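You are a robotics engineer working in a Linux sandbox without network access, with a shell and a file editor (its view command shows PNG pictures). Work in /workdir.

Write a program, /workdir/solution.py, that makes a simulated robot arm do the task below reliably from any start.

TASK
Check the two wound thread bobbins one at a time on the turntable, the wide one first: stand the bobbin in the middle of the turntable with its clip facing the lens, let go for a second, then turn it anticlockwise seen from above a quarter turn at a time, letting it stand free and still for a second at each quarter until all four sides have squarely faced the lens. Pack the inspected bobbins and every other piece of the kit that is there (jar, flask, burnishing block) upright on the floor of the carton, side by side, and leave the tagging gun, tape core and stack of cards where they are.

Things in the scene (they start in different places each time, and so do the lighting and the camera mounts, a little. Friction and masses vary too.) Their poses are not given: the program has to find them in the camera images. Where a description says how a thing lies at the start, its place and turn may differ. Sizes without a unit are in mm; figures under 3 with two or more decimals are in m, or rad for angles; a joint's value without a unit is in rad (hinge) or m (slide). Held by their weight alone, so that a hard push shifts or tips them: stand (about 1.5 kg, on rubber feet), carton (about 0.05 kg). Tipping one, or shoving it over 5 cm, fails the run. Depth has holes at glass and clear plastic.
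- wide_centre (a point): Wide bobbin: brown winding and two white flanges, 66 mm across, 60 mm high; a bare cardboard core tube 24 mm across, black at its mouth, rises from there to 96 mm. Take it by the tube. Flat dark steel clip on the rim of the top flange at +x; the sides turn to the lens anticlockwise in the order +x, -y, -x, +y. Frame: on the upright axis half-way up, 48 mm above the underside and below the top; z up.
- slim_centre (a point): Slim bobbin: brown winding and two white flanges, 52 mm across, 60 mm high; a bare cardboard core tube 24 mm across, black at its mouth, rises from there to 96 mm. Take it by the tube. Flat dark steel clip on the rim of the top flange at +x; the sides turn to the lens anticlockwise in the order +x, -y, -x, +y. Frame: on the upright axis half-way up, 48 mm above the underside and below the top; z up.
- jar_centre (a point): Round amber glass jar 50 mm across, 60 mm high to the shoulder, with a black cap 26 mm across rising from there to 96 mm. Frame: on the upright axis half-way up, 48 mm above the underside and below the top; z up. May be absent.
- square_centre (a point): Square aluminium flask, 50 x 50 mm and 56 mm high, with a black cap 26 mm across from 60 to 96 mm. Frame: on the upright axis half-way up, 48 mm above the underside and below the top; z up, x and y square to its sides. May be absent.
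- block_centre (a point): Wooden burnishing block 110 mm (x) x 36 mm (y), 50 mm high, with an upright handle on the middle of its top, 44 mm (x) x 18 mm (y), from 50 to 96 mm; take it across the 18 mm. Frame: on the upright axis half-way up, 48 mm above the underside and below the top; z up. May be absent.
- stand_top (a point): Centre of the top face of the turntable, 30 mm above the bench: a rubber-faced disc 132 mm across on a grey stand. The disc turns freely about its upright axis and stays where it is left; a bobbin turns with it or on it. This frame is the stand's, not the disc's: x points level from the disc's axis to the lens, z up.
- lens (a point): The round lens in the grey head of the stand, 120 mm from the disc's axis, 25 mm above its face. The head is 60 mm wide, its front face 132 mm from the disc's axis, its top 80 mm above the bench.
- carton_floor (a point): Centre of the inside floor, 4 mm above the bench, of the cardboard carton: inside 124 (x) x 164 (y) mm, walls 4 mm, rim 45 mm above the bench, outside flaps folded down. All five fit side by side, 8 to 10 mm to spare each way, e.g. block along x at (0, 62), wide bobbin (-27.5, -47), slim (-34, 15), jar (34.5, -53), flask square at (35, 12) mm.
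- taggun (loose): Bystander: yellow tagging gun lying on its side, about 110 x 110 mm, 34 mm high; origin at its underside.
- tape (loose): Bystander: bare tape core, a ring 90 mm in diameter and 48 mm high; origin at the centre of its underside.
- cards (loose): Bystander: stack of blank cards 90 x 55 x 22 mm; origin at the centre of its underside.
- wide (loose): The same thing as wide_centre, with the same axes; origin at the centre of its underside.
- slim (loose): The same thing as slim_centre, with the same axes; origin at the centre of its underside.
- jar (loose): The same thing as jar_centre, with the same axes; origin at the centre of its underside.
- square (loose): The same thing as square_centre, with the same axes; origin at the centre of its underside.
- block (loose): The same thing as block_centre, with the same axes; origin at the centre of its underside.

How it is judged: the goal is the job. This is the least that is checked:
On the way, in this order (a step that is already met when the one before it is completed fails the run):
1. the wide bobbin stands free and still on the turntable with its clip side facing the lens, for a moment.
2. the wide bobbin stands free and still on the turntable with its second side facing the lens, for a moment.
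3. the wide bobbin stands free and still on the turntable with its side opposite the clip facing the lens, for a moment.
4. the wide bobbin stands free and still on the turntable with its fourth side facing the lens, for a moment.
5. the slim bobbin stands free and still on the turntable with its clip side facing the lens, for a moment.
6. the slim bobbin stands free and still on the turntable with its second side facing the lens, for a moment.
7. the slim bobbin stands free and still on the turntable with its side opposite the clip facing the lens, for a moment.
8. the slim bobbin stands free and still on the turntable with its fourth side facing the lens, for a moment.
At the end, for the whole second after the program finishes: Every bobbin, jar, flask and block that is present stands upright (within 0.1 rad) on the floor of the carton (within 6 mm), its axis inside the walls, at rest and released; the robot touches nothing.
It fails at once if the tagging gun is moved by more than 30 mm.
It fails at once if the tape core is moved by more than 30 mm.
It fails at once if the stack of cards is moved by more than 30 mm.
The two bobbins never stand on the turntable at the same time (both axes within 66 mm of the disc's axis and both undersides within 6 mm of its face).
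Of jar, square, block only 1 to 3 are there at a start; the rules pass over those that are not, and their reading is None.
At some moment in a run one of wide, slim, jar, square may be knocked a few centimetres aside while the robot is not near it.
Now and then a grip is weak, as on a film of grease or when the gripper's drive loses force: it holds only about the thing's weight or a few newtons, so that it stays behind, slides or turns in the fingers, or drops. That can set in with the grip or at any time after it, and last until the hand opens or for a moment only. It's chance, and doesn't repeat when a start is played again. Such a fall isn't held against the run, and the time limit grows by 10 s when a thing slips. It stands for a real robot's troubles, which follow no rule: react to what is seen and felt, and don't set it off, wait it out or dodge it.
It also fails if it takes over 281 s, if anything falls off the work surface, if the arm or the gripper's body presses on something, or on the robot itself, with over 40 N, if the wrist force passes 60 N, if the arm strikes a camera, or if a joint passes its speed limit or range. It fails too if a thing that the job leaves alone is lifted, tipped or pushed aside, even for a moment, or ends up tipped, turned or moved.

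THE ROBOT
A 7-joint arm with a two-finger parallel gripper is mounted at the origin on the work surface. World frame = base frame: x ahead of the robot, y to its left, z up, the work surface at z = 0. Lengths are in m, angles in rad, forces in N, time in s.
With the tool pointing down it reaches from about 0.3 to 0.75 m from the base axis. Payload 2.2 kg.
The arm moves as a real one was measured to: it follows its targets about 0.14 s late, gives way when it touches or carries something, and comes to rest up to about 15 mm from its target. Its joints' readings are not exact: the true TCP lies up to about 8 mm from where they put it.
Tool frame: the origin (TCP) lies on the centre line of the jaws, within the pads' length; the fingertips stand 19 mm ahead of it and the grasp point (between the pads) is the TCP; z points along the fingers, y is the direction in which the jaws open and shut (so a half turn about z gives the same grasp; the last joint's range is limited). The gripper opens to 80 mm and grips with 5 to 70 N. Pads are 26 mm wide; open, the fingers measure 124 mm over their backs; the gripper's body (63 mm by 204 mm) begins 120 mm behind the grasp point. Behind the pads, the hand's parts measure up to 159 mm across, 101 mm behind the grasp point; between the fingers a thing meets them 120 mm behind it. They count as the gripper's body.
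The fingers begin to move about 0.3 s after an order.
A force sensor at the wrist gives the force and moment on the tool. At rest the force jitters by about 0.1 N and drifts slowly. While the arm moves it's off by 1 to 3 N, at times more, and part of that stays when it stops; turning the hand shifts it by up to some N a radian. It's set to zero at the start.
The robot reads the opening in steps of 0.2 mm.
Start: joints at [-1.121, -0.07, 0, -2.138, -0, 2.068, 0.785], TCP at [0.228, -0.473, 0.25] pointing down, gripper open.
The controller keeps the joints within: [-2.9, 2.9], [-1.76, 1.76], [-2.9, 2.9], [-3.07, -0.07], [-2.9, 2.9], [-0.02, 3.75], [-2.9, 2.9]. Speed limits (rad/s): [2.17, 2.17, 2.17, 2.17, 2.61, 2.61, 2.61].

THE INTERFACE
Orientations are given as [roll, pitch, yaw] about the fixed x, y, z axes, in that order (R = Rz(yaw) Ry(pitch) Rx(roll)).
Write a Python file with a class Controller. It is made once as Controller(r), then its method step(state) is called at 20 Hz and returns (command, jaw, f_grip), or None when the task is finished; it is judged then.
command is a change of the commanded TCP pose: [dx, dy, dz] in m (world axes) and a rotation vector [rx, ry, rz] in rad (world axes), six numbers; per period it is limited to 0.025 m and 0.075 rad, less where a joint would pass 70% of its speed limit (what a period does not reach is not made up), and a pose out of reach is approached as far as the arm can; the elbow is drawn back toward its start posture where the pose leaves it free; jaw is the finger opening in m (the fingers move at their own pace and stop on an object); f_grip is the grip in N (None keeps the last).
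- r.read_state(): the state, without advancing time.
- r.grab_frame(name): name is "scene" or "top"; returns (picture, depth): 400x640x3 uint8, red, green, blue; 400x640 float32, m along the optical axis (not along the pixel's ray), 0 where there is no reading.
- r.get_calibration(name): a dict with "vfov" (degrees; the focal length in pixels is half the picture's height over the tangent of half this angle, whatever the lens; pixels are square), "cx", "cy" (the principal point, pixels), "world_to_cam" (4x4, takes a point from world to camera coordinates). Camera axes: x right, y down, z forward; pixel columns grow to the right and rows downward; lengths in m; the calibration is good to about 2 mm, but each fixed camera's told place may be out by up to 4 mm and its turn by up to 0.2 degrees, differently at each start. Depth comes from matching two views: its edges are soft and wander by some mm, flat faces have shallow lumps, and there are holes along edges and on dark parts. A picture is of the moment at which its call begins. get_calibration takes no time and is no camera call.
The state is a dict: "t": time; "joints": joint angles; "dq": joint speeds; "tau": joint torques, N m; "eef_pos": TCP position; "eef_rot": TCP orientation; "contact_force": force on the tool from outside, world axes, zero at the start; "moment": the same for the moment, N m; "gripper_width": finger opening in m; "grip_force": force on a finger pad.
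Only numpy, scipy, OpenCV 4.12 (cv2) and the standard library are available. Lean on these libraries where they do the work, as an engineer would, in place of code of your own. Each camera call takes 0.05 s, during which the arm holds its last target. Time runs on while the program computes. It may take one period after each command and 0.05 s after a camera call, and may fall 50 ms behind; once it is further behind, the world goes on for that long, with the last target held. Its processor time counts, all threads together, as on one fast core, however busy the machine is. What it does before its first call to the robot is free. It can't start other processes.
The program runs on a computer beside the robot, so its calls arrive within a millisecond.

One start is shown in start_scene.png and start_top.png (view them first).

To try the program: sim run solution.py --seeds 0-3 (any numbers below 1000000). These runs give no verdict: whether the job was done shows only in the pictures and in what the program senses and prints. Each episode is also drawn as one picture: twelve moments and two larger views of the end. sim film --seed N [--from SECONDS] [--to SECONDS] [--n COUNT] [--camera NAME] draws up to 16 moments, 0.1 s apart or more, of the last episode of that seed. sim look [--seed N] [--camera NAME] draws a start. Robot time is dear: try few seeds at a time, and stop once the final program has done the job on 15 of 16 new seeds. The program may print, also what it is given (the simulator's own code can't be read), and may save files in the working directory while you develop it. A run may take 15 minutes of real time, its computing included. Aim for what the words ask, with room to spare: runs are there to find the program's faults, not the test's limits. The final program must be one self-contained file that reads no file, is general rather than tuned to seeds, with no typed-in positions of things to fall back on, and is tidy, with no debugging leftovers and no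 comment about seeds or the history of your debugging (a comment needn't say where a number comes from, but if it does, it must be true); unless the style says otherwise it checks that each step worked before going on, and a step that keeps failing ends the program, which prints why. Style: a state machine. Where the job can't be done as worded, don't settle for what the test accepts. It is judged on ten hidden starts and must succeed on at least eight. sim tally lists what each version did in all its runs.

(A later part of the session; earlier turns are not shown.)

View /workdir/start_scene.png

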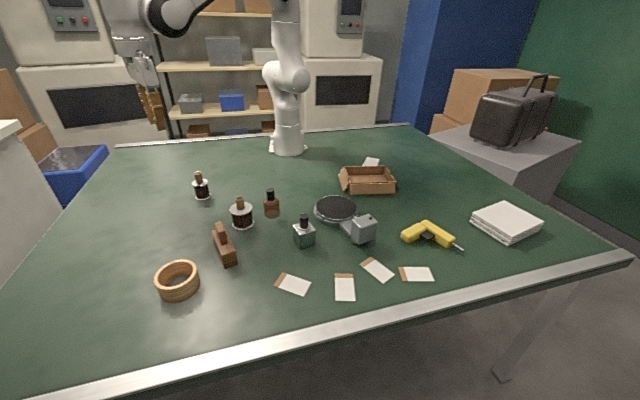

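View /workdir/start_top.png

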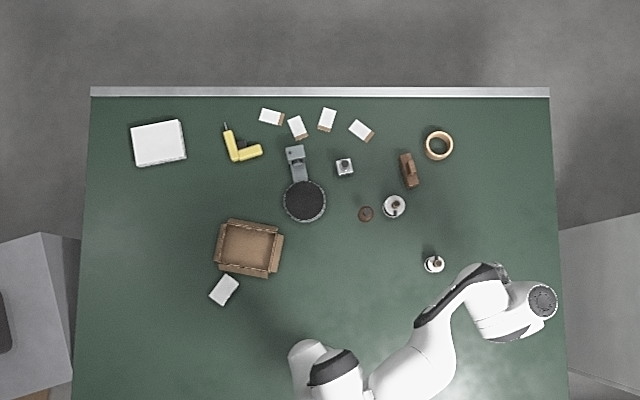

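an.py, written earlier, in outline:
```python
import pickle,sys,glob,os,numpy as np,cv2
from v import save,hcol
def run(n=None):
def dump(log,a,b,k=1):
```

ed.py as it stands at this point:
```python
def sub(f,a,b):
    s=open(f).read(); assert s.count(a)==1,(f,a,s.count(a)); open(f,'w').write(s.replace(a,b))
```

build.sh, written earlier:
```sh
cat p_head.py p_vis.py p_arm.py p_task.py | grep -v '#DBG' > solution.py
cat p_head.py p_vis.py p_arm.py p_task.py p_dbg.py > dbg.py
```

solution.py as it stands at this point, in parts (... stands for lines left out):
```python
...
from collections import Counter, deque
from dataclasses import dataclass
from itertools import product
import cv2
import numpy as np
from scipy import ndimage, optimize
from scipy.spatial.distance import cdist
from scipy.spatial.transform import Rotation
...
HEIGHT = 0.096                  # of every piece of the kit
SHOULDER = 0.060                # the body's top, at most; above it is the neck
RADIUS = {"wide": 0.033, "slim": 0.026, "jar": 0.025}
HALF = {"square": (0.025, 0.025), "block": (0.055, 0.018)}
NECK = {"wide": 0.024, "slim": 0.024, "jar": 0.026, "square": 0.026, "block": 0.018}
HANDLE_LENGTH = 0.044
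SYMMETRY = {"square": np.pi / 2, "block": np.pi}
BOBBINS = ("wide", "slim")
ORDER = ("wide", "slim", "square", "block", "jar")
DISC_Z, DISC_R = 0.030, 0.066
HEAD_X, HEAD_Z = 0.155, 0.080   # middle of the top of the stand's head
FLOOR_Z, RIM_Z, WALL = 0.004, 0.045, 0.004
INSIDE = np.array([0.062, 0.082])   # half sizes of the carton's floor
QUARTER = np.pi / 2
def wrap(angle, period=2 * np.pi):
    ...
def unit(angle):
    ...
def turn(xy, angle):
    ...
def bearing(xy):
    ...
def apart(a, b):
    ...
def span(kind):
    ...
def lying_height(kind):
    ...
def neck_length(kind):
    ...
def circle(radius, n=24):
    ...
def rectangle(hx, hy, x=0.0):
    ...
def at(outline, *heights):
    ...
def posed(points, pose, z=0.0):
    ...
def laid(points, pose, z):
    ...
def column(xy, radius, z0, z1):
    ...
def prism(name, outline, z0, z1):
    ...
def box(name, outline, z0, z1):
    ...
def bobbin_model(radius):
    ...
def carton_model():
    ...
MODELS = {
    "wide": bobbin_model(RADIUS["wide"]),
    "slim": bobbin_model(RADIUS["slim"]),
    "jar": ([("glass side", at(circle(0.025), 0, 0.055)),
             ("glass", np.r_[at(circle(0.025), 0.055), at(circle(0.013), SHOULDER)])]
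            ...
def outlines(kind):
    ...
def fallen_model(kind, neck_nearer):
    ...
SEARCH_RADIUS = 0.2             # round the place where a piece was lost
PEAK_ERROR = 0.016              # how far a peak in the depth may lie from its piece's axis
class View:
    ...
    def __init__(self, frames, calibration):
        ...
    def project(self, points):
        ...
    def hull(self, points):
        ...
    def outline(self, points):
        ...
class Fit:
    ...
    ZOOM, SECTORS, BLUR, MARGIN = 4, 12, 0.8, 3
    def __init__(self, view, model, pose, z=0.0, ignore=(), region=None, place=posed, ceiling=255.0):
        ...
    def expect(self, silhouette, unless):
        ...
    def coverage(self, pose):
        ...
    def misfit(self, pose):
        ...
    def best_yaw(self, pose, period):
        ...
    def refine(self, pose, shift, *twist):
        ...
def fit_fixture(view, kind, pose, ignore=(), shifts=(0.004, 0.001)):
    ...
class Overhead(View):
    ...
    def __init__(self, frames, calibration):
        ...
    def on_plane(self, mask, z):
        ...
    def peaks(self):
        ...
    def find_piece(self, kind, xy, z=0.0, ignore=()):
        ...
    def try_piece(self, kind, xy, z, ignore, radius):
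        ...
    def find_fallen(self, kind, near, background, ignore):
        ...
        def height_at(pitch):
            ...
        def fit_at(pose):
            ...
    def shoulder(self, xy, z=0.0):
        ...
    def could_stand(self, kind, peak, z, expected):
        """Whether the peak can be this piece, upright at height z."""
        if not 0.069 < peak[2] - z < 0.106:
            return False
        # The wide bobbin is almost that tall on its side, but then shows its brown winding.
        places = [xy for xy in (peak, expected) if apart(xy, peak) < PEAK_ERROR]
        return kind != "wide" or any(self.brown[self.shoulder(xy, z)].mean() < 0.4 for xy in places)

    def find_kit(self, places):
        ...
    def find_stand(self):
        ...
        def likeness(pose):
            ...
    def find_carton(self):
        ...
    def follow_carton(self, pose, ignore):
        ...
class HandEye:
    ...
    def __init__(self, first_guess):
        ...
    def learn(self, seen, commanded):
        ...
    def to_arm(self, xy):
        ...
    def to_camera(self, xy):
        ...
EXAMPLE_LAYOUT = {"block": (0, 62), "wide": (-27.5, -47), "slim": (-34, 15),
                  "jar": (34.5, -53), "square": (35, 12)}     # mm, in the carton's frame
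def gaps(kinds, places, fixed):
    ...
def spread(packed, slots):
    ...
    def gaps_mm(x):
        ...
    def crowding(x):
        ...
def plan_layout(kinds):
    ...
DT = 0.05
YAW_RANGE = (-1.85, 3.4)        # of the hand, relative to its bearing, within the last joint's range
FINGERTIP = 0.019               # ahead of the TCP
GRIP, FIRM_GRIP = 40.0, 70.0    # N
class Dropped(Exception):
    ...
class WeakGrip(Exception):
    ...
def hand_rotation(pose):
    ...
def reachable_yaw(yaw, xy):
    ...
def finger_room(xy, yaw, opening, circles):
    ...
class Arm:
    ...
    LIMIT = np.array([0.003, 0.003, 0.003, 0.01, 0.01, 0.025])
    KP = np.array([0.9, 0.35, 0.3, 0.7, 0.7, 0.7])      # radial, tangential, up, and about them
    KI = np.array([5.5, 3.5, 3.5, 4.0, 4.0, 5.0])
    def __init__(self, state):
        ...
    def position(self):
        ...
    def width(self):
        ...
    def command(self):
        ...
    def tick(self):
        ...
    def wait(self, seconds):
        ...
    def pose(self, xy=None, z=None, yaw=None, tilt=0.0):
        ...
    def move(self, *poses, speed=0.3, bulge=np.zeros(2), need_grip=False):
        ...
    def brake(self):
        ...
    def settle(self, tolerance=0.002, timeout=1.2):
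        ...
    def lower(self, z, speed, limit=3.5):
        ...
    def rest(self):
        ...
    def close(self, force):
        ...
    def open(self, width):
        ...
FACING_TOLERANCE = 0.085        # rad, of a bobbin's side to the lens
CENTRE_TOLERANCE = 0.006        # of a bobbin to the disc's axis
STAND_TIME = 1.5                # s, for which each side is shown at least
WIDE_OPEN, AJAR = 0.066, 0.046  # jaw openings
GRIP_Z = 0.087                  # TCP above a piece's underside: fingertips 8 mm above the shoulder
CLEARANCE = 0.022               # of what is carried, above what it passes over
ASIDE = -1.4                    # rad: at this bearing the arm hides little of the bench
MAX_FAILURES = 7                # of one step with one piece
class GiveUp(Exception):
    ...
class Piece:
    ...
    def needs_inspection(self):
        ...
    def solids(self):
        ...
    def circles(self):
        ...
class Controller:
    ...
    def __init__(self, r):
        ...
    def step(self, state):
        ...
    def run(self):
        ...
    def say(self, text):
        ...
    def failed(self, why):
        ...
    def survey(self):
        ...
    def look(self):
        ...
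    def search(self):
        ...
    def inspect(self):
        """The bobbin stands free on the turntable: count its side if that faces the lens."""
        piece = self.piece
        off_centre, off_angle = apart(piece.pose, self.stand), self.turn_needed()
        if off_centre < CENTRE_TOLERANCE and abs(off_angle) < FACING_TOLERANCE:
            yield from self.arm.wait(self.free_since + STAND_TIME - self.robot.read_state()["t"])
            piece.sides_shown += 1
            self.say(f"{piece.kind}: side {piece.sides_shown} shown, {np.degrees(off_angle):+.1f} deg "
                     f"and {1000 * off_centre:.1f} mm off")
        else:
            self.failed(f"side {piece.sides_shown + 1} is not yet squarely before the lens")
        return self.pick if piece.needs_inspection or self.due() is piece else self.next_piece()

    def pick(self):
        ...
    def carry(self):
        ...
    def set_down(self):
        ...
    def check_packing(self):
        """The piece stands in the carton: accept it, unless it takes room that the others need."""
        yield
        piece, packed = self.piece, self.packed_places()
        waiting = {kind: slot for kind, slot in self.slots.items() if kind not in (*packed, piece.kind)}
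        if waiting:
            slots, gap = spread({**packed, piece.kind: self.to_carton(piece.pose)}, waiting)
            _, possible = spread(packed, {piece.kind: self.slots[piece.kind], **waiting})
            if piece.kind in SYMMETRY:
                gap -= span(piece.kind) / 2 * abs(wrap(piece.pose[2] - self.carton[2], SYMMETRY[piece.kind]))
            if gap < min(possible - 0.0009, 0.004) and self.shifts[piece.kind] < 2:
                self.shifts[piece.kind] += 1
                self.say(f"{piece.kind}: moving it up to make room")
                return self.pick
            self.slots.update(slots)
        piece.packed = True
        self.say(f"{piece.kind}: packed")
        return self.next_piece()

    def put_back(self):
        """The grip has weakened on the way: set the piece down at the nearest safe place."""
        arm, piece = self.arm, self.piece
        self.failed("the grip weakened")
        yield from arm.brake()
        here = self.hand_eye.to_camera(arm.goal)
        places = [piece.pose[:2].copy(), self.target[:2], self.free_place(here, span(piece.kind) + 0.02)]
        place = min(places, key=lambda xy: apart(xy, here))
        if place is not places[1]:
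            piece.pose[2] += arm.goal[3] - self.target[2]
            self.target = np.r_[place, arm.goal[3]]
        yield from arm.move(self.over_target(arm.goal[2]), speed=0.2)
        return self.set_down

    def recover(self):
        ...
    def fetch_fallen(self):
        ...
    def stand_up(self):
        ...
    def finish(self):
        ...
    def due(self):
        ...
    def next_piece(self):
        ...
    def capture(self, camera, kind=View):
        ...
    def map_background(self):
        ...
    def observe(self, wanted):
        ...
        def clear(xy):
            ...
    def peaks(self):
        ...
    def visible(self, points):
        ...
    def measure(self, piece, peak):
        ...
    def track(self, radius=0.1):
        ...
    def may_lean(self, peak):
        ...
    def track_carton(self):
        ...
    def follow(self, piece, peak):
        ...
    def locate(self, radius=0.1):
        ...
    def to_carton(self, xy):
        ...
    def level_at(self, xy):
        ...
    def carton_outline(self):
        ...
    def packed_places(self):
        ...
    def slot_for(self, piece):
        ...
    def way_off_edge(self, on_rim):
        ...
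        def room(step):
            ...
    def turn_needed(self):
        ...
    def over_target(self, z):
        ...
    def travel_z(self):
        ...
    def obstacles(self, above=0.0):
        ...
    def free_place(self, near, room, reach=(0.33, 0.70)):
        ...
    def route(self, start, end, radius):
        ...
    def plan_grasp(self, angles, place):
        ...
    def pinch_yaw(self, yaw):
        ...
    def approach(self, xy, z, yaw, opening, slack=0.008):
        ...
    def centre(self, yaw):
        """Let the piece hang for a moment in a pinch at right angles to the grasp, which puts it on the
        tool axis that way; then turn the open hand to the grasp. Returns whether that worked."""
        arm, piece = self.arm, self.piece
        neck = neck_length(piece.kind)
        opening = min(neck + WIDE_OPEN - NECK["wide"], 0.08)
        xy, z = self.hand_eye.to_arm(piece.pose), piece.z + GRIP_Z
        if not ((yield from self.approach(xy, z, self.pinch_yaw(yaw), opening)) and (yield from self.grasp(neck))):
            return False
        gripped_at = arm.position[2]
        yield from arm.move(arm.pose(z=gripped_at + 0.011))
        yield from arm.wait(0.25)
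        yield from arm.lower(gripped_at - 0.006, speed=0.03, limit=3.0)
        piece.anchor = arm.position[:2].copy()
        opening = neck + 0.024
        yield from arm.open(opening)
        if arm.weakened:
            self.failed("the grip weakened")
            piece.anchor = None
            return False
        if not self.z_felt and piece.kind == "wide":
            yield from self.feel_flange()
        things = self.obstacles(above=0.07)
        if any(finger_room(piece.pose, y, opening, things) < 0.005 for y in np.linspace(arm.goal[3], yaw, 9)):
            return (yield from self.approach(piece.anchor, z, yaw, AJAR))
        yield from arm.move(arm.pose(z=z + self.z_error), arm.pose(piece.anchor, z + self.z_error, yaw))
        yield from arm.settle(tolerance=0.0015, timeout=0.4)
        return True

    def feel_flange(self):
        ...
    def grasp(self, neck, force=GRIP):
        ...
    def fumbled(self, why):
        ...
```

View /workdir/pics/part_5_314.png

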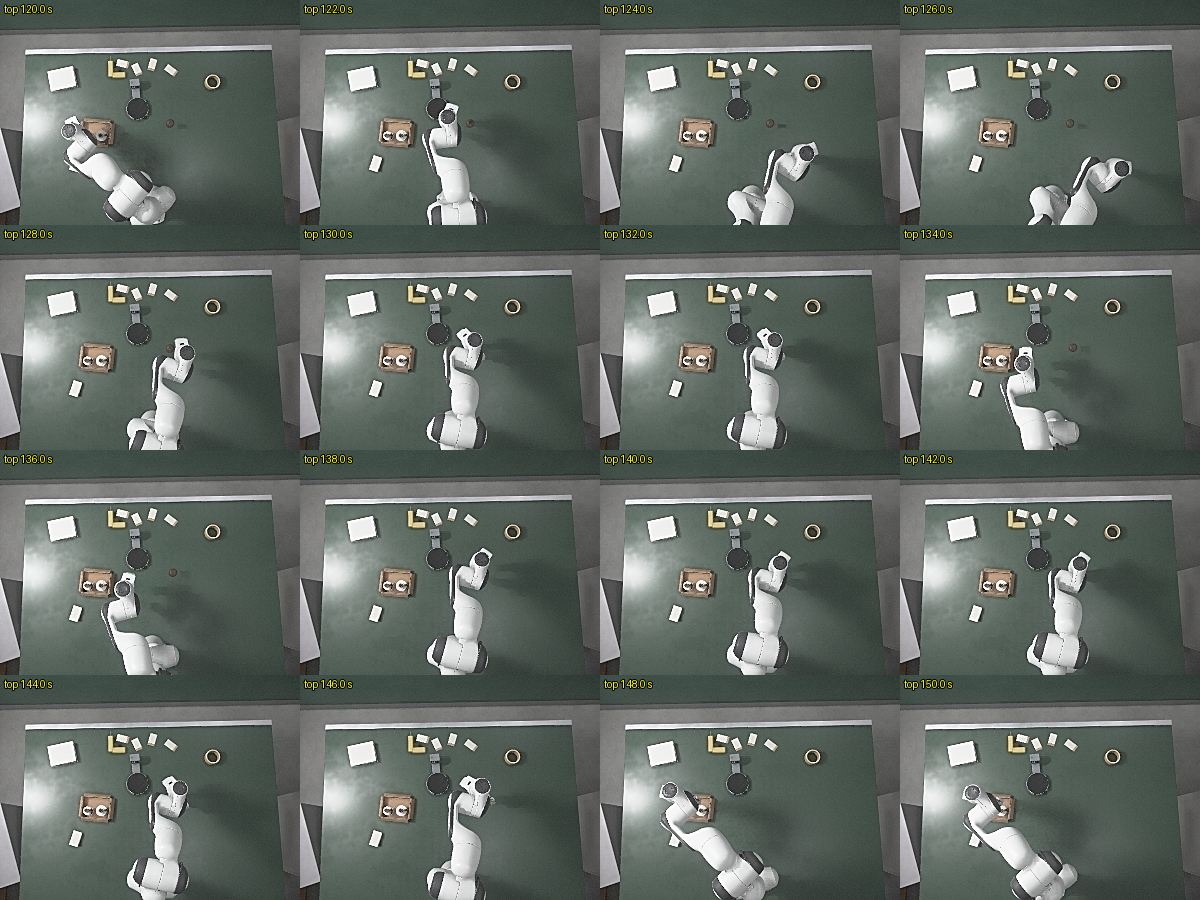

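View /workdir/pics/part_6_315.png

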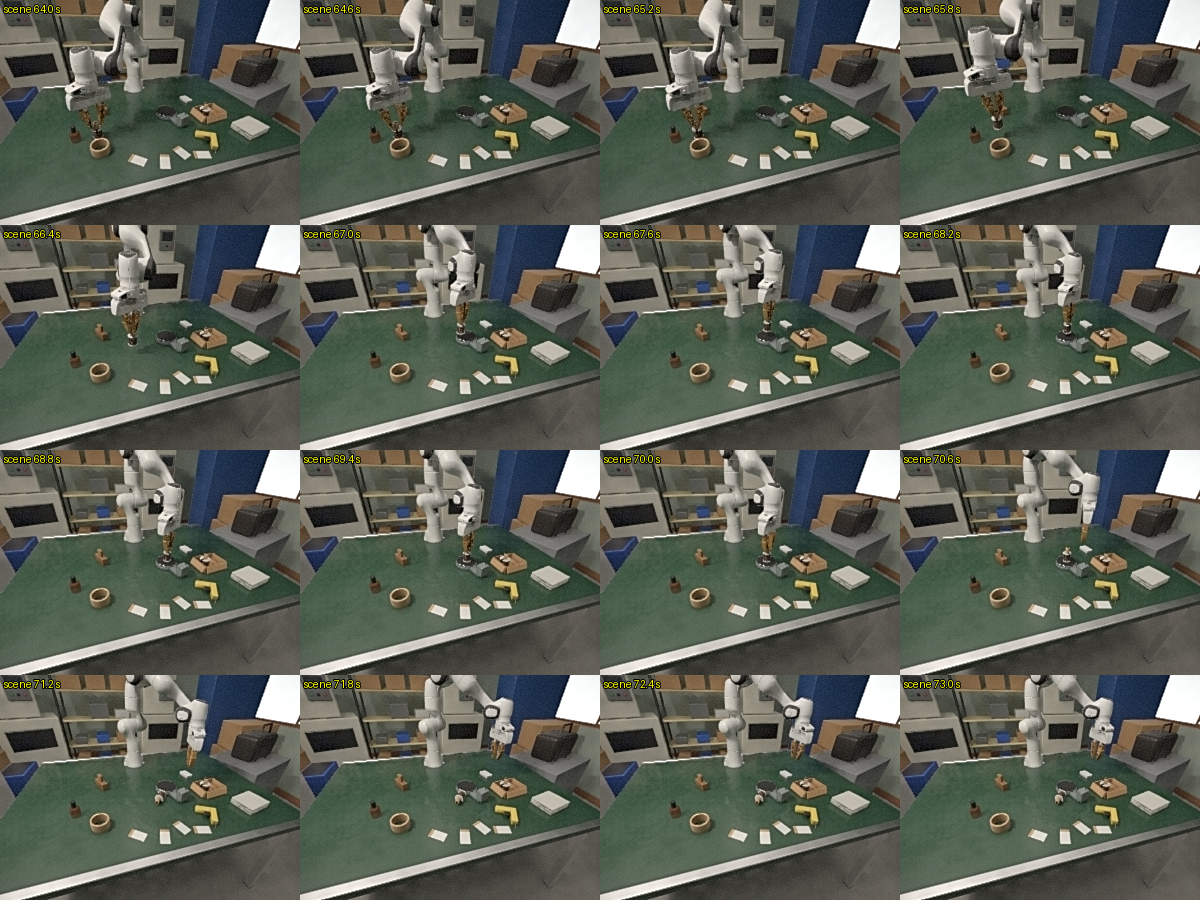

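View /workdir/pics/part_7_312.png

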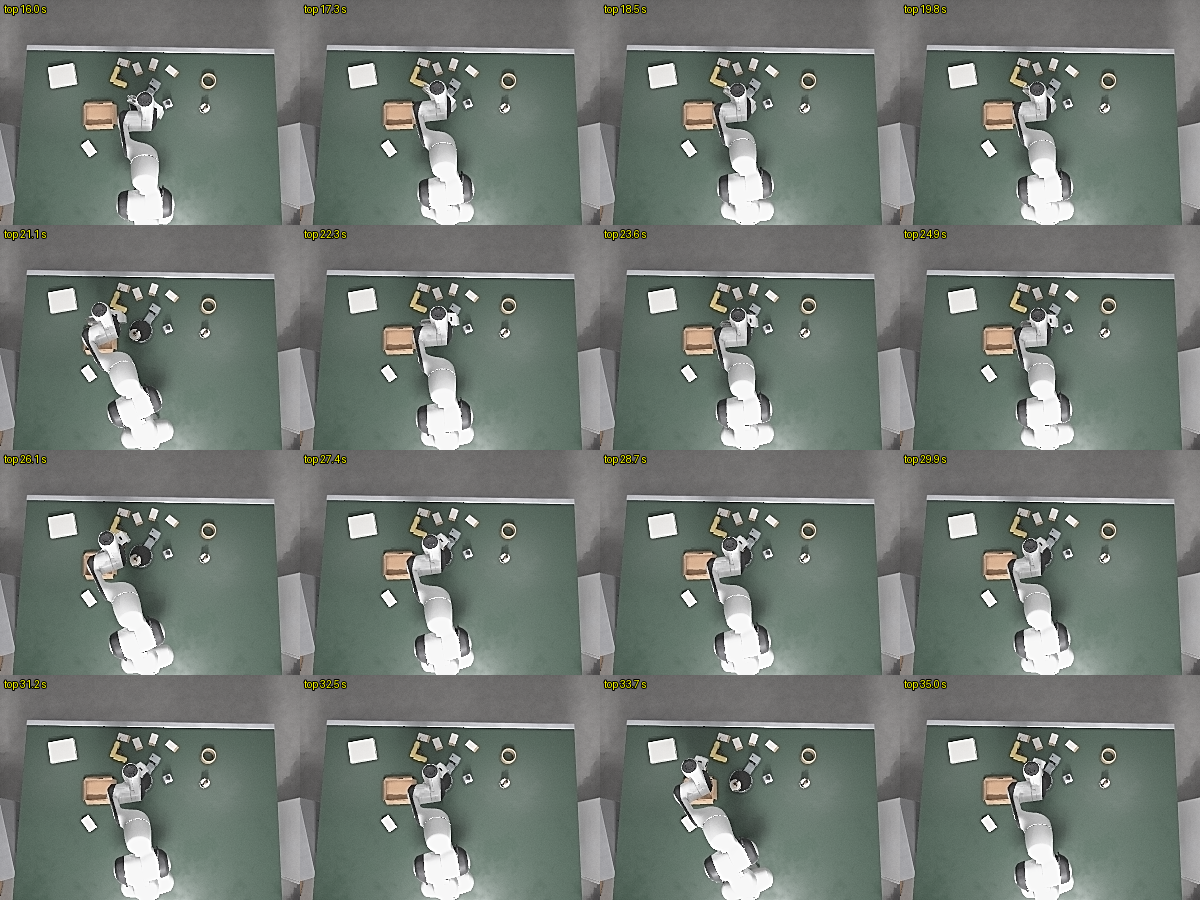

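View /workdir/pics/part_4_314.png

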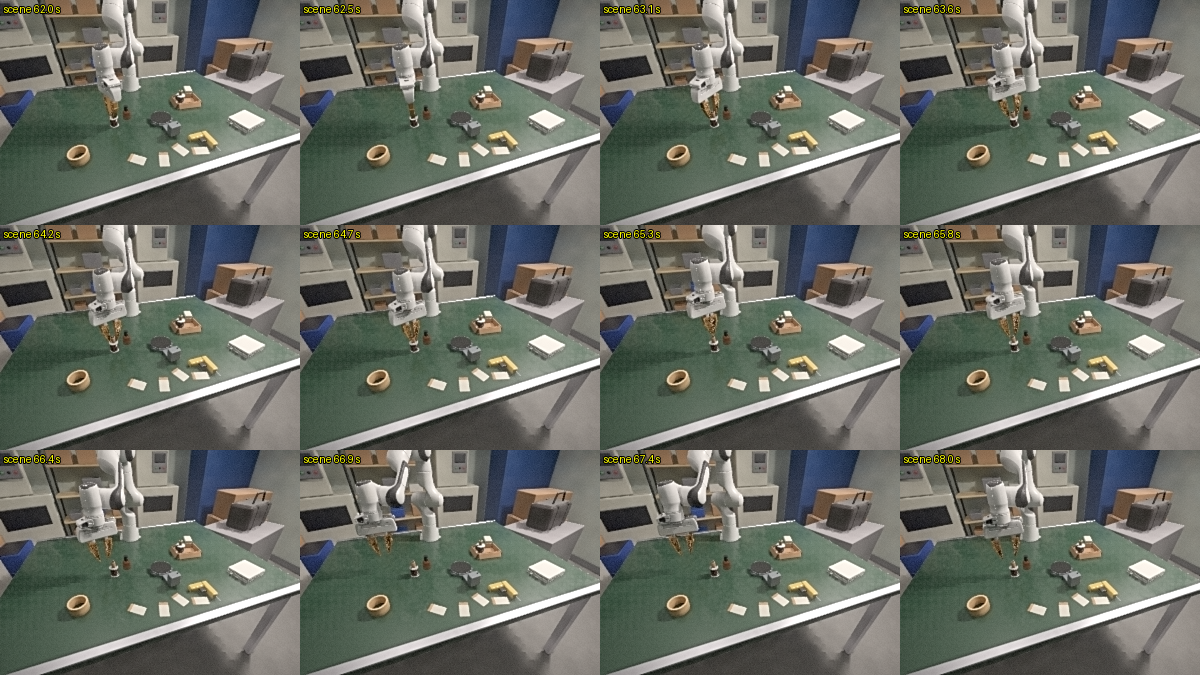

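```bash
cd /workdir && cat > grab2.py <<'E'
import pickle,numpy as np,time,os
class Controller:
    def __init__(s,r): s.r=r; s.fr=[]
    def step(s,st):
        s.fr.append(s.r.grab_frame('top'))
        if len(s.fr)<24: return [0]*6,0.08,None
        pickle.dump((s.fr,s.r.get_calibration('top'),s.r.grab_frame('scene'),s.r.get_calibration('scene')),open('/workdir/data/j314.pkl','wb'))
E
sim run grab2.py --seeds 314 | head -3
cat > t16.py <<'E'
from an import *
from solution import *
np.set_printoptions(precision=1,suppress=True,linewidth=200)
fr,cal,_,_=pickle.load(open('data/j314.pkl','rb'))
T=[]
for i in range(0,24,2):
    V=Overhead(fr[i:i+2],cal); P=V.peaks(); print([ (p*1e3).round().tolist() for p in P])
    if i==0: jar=V.find_kit(P).get('jar',np.array([.46,-.1]))
    c=V.project(np.array([[*jar[:2],.05]]))[0].astype(int); sl=np.s_[c[1]-20:c[1]+20,c[0]-20:c[0]+20]
    up=lambda x:cv2.resize(x[sl].astype(np.float32),None,fx=6,fy=6,interpolation=cv2.INTER_NEAREST)
    T.append(np.vstack([up(V.rgb*1.5),up(hcol(V.height,V.valid))]))
save('o1.png',np.vstack([np.hstack(T[:6]),np.hstack(T[6:])]))
E
OMP_NUM_THREADS=1 python3 t16.py
```

View /workdir/o1.png

```text
seed 314: ran (3.7 s)
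  peaks (forces smoothed over 0.04 s; joint_speed as a share of its limit): {'wrist_N': 0.04, 'joint_speed': 0.0}
seed 314 drawn, picture: /workdir/pics/film_89_314.png
[[441.0, -120.0, 108.0], [467.0, -468.0, 96.0], [435.0, -231.0, 94.0], [681.0, 94.0, 85.0]]
[[438.0, -118.0, 107.0], [468.0, -466.0, 94.0], [436.0, -233.0, 94.0], [679.0, 97.0, 83.0]]
[[439.0, -120.0, 109.0], [467.0, -464.0, 100.0], [435.0, -235.0, 94.0], [679.0, 94.0, 85.0]]
[[440.0, -120.0, 107.0], [468.0, -464.0, 97.0], [437.0, -234.0, 93.0], [677.0, 96.0, 81.0]]
[[440.0, -120.0, 110.0], [469.0, -467.0, 96.0], [437.0, -231.0, 93.0], [680.0, 97.0, 85.0]]
[[439.0, -119.0, 109.0], [467.0, -468.0, 96.0], [437.0, -233.0, 92.0], [679.0, 96.0, 85.0]]
[[441.0, -120.0, 108.0], [467.0, -464.0, 97.0], [434.0, -235.0, 94.0], [680.0, 95.0, 82.0]]
[[442.0, -120.0, 110.0], [472.0, -464.0, 97.0], [435.0, -232.0, 96.0], [680.0, 95.0, 83.0]]
[[439.0, -119.0, 108.0], [467.0, -465.0, 99.0], [436.0, -233.0, 93.0], [679.0, 94.0, 83.0]]
[[439.0, -119.0, 106.0], [467.0, -466.0, 99.0], [434.0, -234.0, 94.0], [678.0, 96.0, 87.0]]
[[441.0, -119.0, 106.0], [467.0, -466.0, 95.0], [434.0, -233.0, 93.0], [680.0, 93.0, 83.0]]
[[439.0, -119.0, 107.0], [468.0, -466.0, 98.0], [435.0, -235.0, 93.0], [680.0, 96.0, 81.0]]
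```

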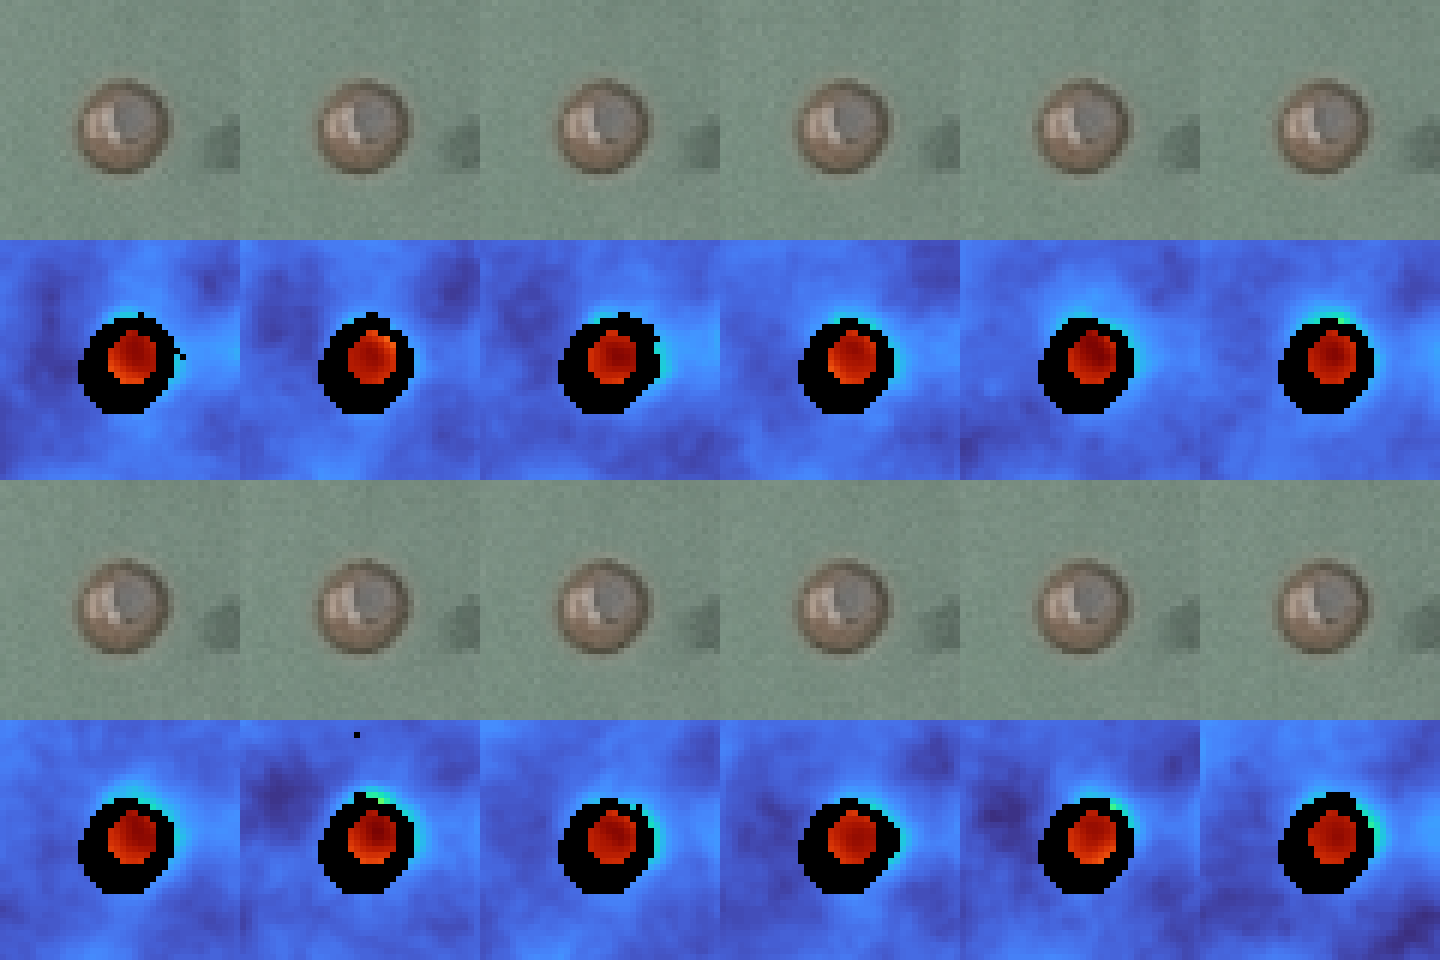

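```bash
cd /workdir && ls data | wc -l; cat > t17.py <<'E'
from an import *
from solution import *
np.set_printoptions(precision=1,suppress=True,linewidth=200)
from collections import defaultdict
R=defaultdict(list)
for fn in sorted(glob.glob('data/run_*.pkl'),key=os.path.getmtime):
    try: log,fr,ev=pickle.load(open(fn,'rb'))
    except Exception: continue
    for t,e in ev:
        if isinstance(e,tuple):
            try: ps=[Piece(k,p,z,packed=pk) for k,p,z,pk in e[5]]
            except Exception: break
            f=fr[e[1]]; V=Overhead([f[2:4]],f[4]); P=V.peaks()
            for p in ps:
                if V.robot[V.outline(np.vstack(p.solids))].any() or not P: continue
                pk=min(P,key=lambda q:apart(q,p.pose))
                if apart(pk,p.pose)<.016: R[p.kind].append((pk[2]-p.z)*1e3)
for k,r in R.items(): print(k,len(r),np.percentile(r,[0,1,50,99,100]),np.std(r).round(1))
E
OMP_NUM_THREADS=1 python3 t17.py
```

```text
65
wide 363 [ 69.8  80.2  88.7 100.  109.6] 4.1
slim 430 [79.1 80.4 87.6 96.6 99.5] 3.8
square 314 [80.4 81.8 88.9 95.  95.6] 3.1
block 315 [76.5 77.9 86.4 94.1 94.7] 4.1
jar 325 [ 82.4  83.9  92.3 102.1 104.9] 3.9
```

```bash
cd /workdir && for a in "308 38 46.4" "309 36.3 44.6" "310 37.2 45.6" "315 152 157"; do set -- $a; sim film --seed $1 --from $2 --to $3 --n 4 --camera $([ $1 = 315 ] && echo scene || echo top); done; python3 -c "
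import cv2,glob,os,numpy as np
F=sorted(glob.glob('pics/part_*.png'),key=os.path.getmtime)[-4:]
for f in F: print(f,cv2.imread(f).shape)"
```

```text
picture: /workdir/pics/part_8_308.png
picture: /workdir/pics/part_9_309.png
picture: /workdir/pics/part_10_310.png
picture: /workdir/pics/part_11_315.png
pics/part_8_308.png (900, 1200, 3)
pics/part_9_309.png (900, 1200, 3)
pics/part_10_310.png (900, 1200, 3)
pics/part_11_315.png (900, 1200, 3)
```

```bash
cd /workdir && python3 -c "
import cv2,numpy as np
R=[]
for f in ('8_308','9_309','10_310'):
    im=cv2.imread(f'pics/part_{f}.png')
    R.append(np.hstack([cv2.resize(im[y+140:y+270,x+210:x+340],None,fx=5,fy=5,interpolation=cv2.INTER_CUBIC) for x,y in ((0,0),(600,450))]))
cv2.imwrite('o1.png',cv2.resize(np.vstack(R),None,fx=.8,fy=.8))"
```

View /workdir/o1.png

View /workdir/pics/part_11_315.png

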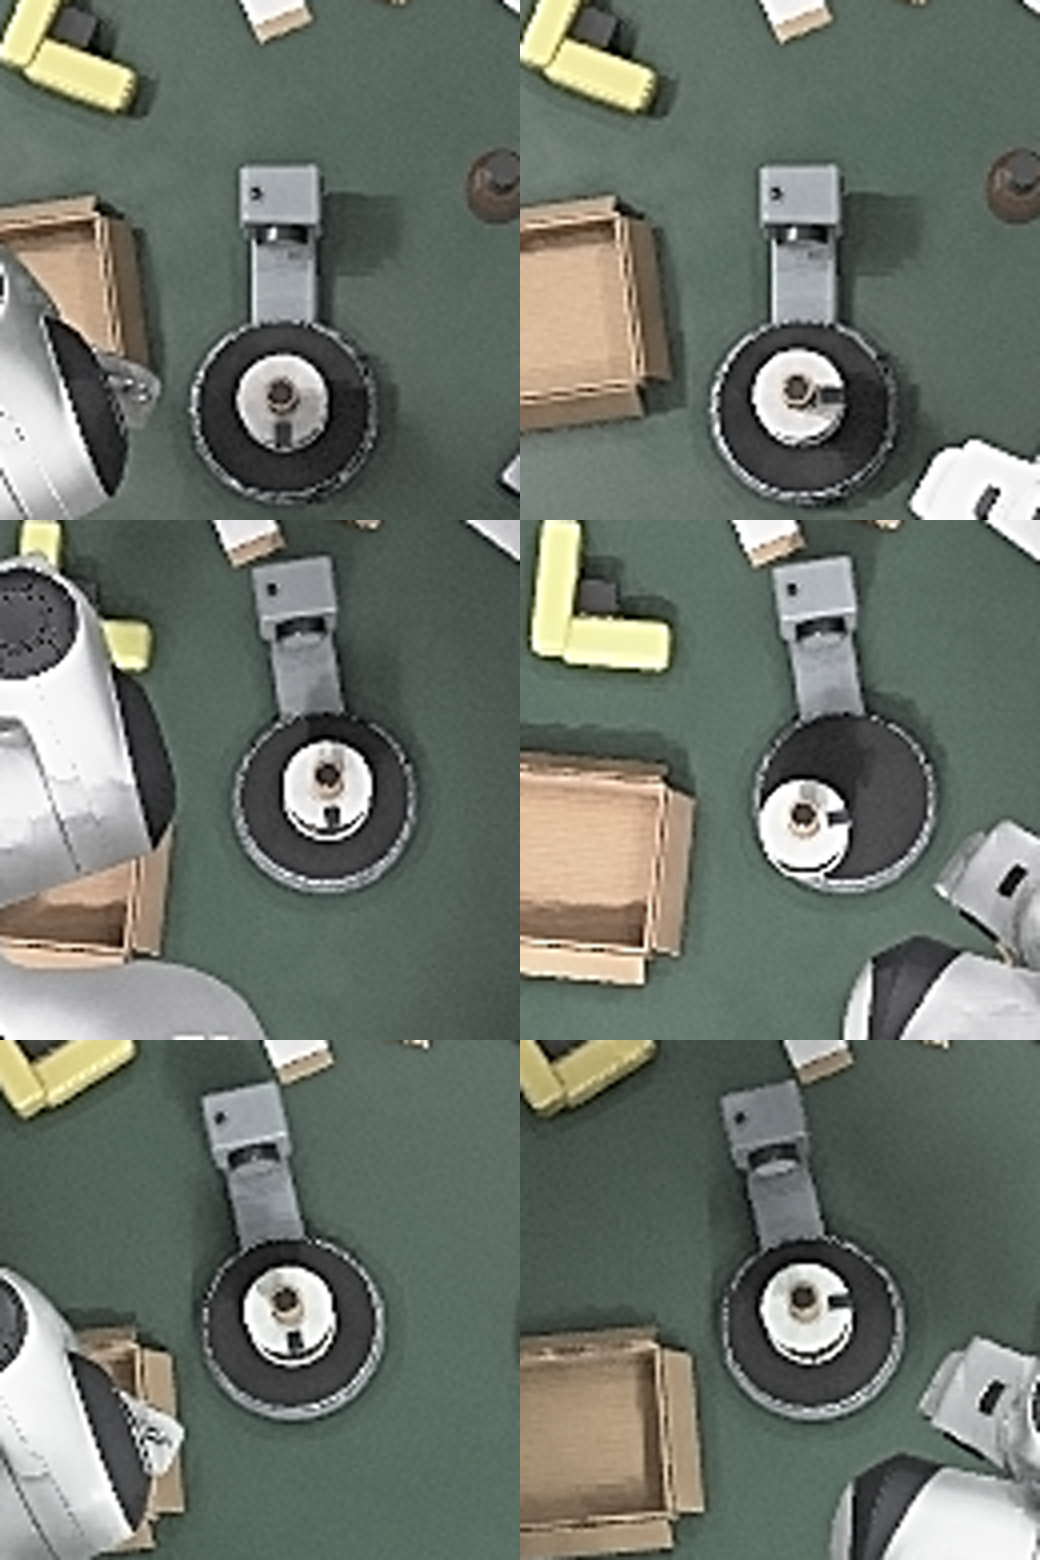

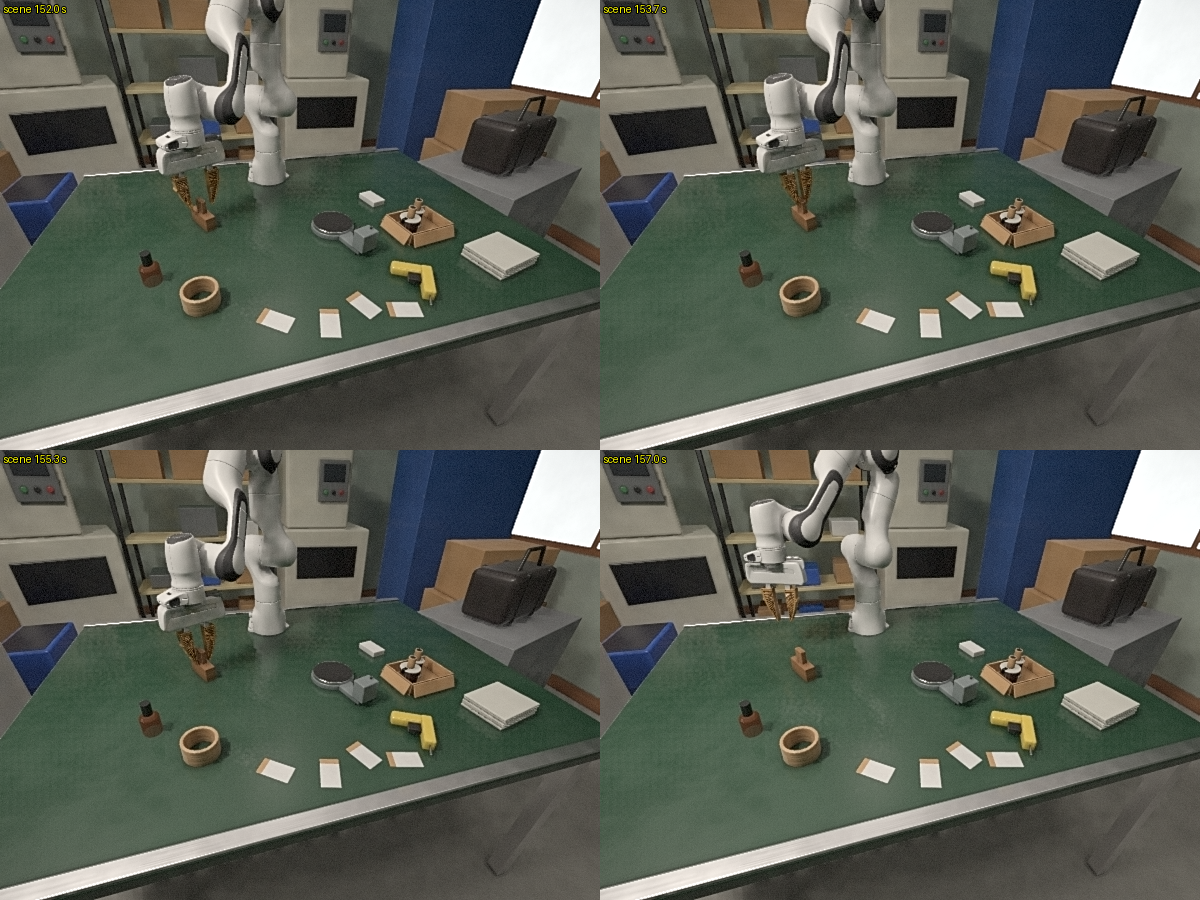

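```bash
cd /workdir && cat > e.py <<'E'
from ed import sub
sub('p_vis.py','''        if not 0.069 < peak[2] - z < 0.106:
''','''        tallest = 0.116 if kind == "jar" else 0.106     # no readings on the glass to pull the cap's down
        if not 0.069 < peak[2] - z < tallest:
''')
E
python3 e.py && sh build.sh && awk 'length>118' solution.py; grep -niE "seed|dbg|debug|open\(\"|pickle" solution.py; OMP_NUM_THREADS=1 python3 -c "
import pickle
from solution import *
fr,cal,_,_=pickle.load(open('data/j314.pkl','rb'))
print([bool(V.could_stand('jar',V.peaks()[0],0,V.peaks()[0])) for V in (Overhead(fr[i:i+2],cal) for i in range(0,24,2))])"; md5sum solution.py; sim run solution.py --seeds 400-407 > g3.txt 2>&1; grep -vE "shown|picture" g3.txt
```

```text
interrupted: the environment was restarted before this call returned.
```

Call bash:
```json
{"restart": true}
```

```bash
cd /workdir && md5sum solution.py; grep -n "tallest" p_vis.py solution.py; ls -l g3.txt; head -20 g3.txt; pgrep -af "sim run"; timeout 30 sim tally | tail -5
```

```text
4c45e8af33b4d7bb100470fc04b817e9  solution.py
p_vis.py:244:        tallest = 0.116 if kind == "jar" else 0.106     # no readings on the glass to pull the cap's down
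p_vis.py:245:        if not 0.069 < peak[2] - z < tallest:
solution.py:417:        tallest = 0.116 if kind == "jar" else 0.106     # no readings on the glass to pull the cap's down
solution.py:418:        if not 0.069 < peak[2] - z < tallest:
-rw-r--r-- 1 agent agent 0 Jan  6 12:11 g3.txt
version 17, d34.py: 1 runs, on seeds 205; peak wrist force 9 N, highest fall 2 mm, largest shift of a thing to be left alone 0 mm
version 18, dbg.py: 2 runs, on seeds 202,205; peak wrist force 14 N, highest fall 3 mm, largest shift of a thing to be left alone 0 mm
version 19, solution.py: 16 runs, on seeds 300-315; peak wrist force 14 N, highest fall 25 mm, largest shift of a thing to be left alone 0 mm
version 20, grab2.py: 1 runs, on seeds 314; peak wrist force 0 N, highest fall 0 mm, largest shift of a thing to be left alone 0 mm
version 21, solution.py as it stands: 4 runs, on seeds 400-403; peak wrist force 15 N, highest fall 0 mm, largest shift of a thing to be left alone 0 mm
```

```bash
cd /workdir && cat > e.py <<'E'
from ed import sub
sub('p_vis.py','''        tallest = 0.116 if kind == "jar" else 0.106     # no readings on the glass to pull the cap's down
        if not 0.069 < peak[2] - z < tallest:
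''','''        if not 0.069 < peak[2] - z < 0.106:
''')
E
python3 e.py && sh build.sh; md5sum solution.py; echo "tested: 8640090d6377271de29326236bccc9d0"; python3 -c "import solution; print('imports')"; grep -niE "seed|dbg|debug|pickle|todo" solution.py; grep -n "print(" solution.py; timeout 30 sim tally | tail -4; ls pics | grep -E "_40[0-9]"
cat g1.txt g2.txt > g.txt; for k in "grip weakened" "slipped" "not yet squarely" "shown" "caught" "moving it up"; do echo "$k: $(grep -c "$k" g.txt)"; done; awk '/^seed.*ran/{s=$2} /grip weakened/{print s}' g.txt | sort -u | wc -l; grep -E "moved by [0-9]{2}" g.txt
```

```text
8640090d6377271de29326236bccc9d0  solution.py
tested: 8640090d6377271de29326236bccc9d0
imports
812:        print(f"{self.arm.state['t']:6.1f} s  {text}")
version 18, dbg.py: 2 runs, on seeds 202,205; peak wrist force 14 N, highest fall 3 mm, largest shift of a thing to be left alone 0 mm
version 19, solution.py as it stands: 16 runs, on seeds 300-315; peak wrist force 14 N, highest fall 25 mm, largest shift of a thing to be left alone 0 mm
version 20, grab2.py: 1 runs, on seeds 314; peak wrist force 0 N, highest fall 0 mm, largest shift of a thing to be left alone 0 mm
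version 21, solution.py: 4 runs, on seeds 400-403; peak wrist force 15 N, highest fall 0 mm, largest shift of a thing to be left alone 0 mm
grip weakened: 15
slipped: 1
not yet squarely: 9
shown: 128
caught: 0
moving it up: 12
12
      62.0 s  square: has been moved by 36 mm
      19.4 s  slim: has been moved by 55 mm
      58.2 s  slim: has been moved by 52 mm
      38.0 s  slim: has been moved by 43 mm
      65.9 s  square: has been moved by 43 mm
      37.0 s  slim: has been moved by 62 mm
```

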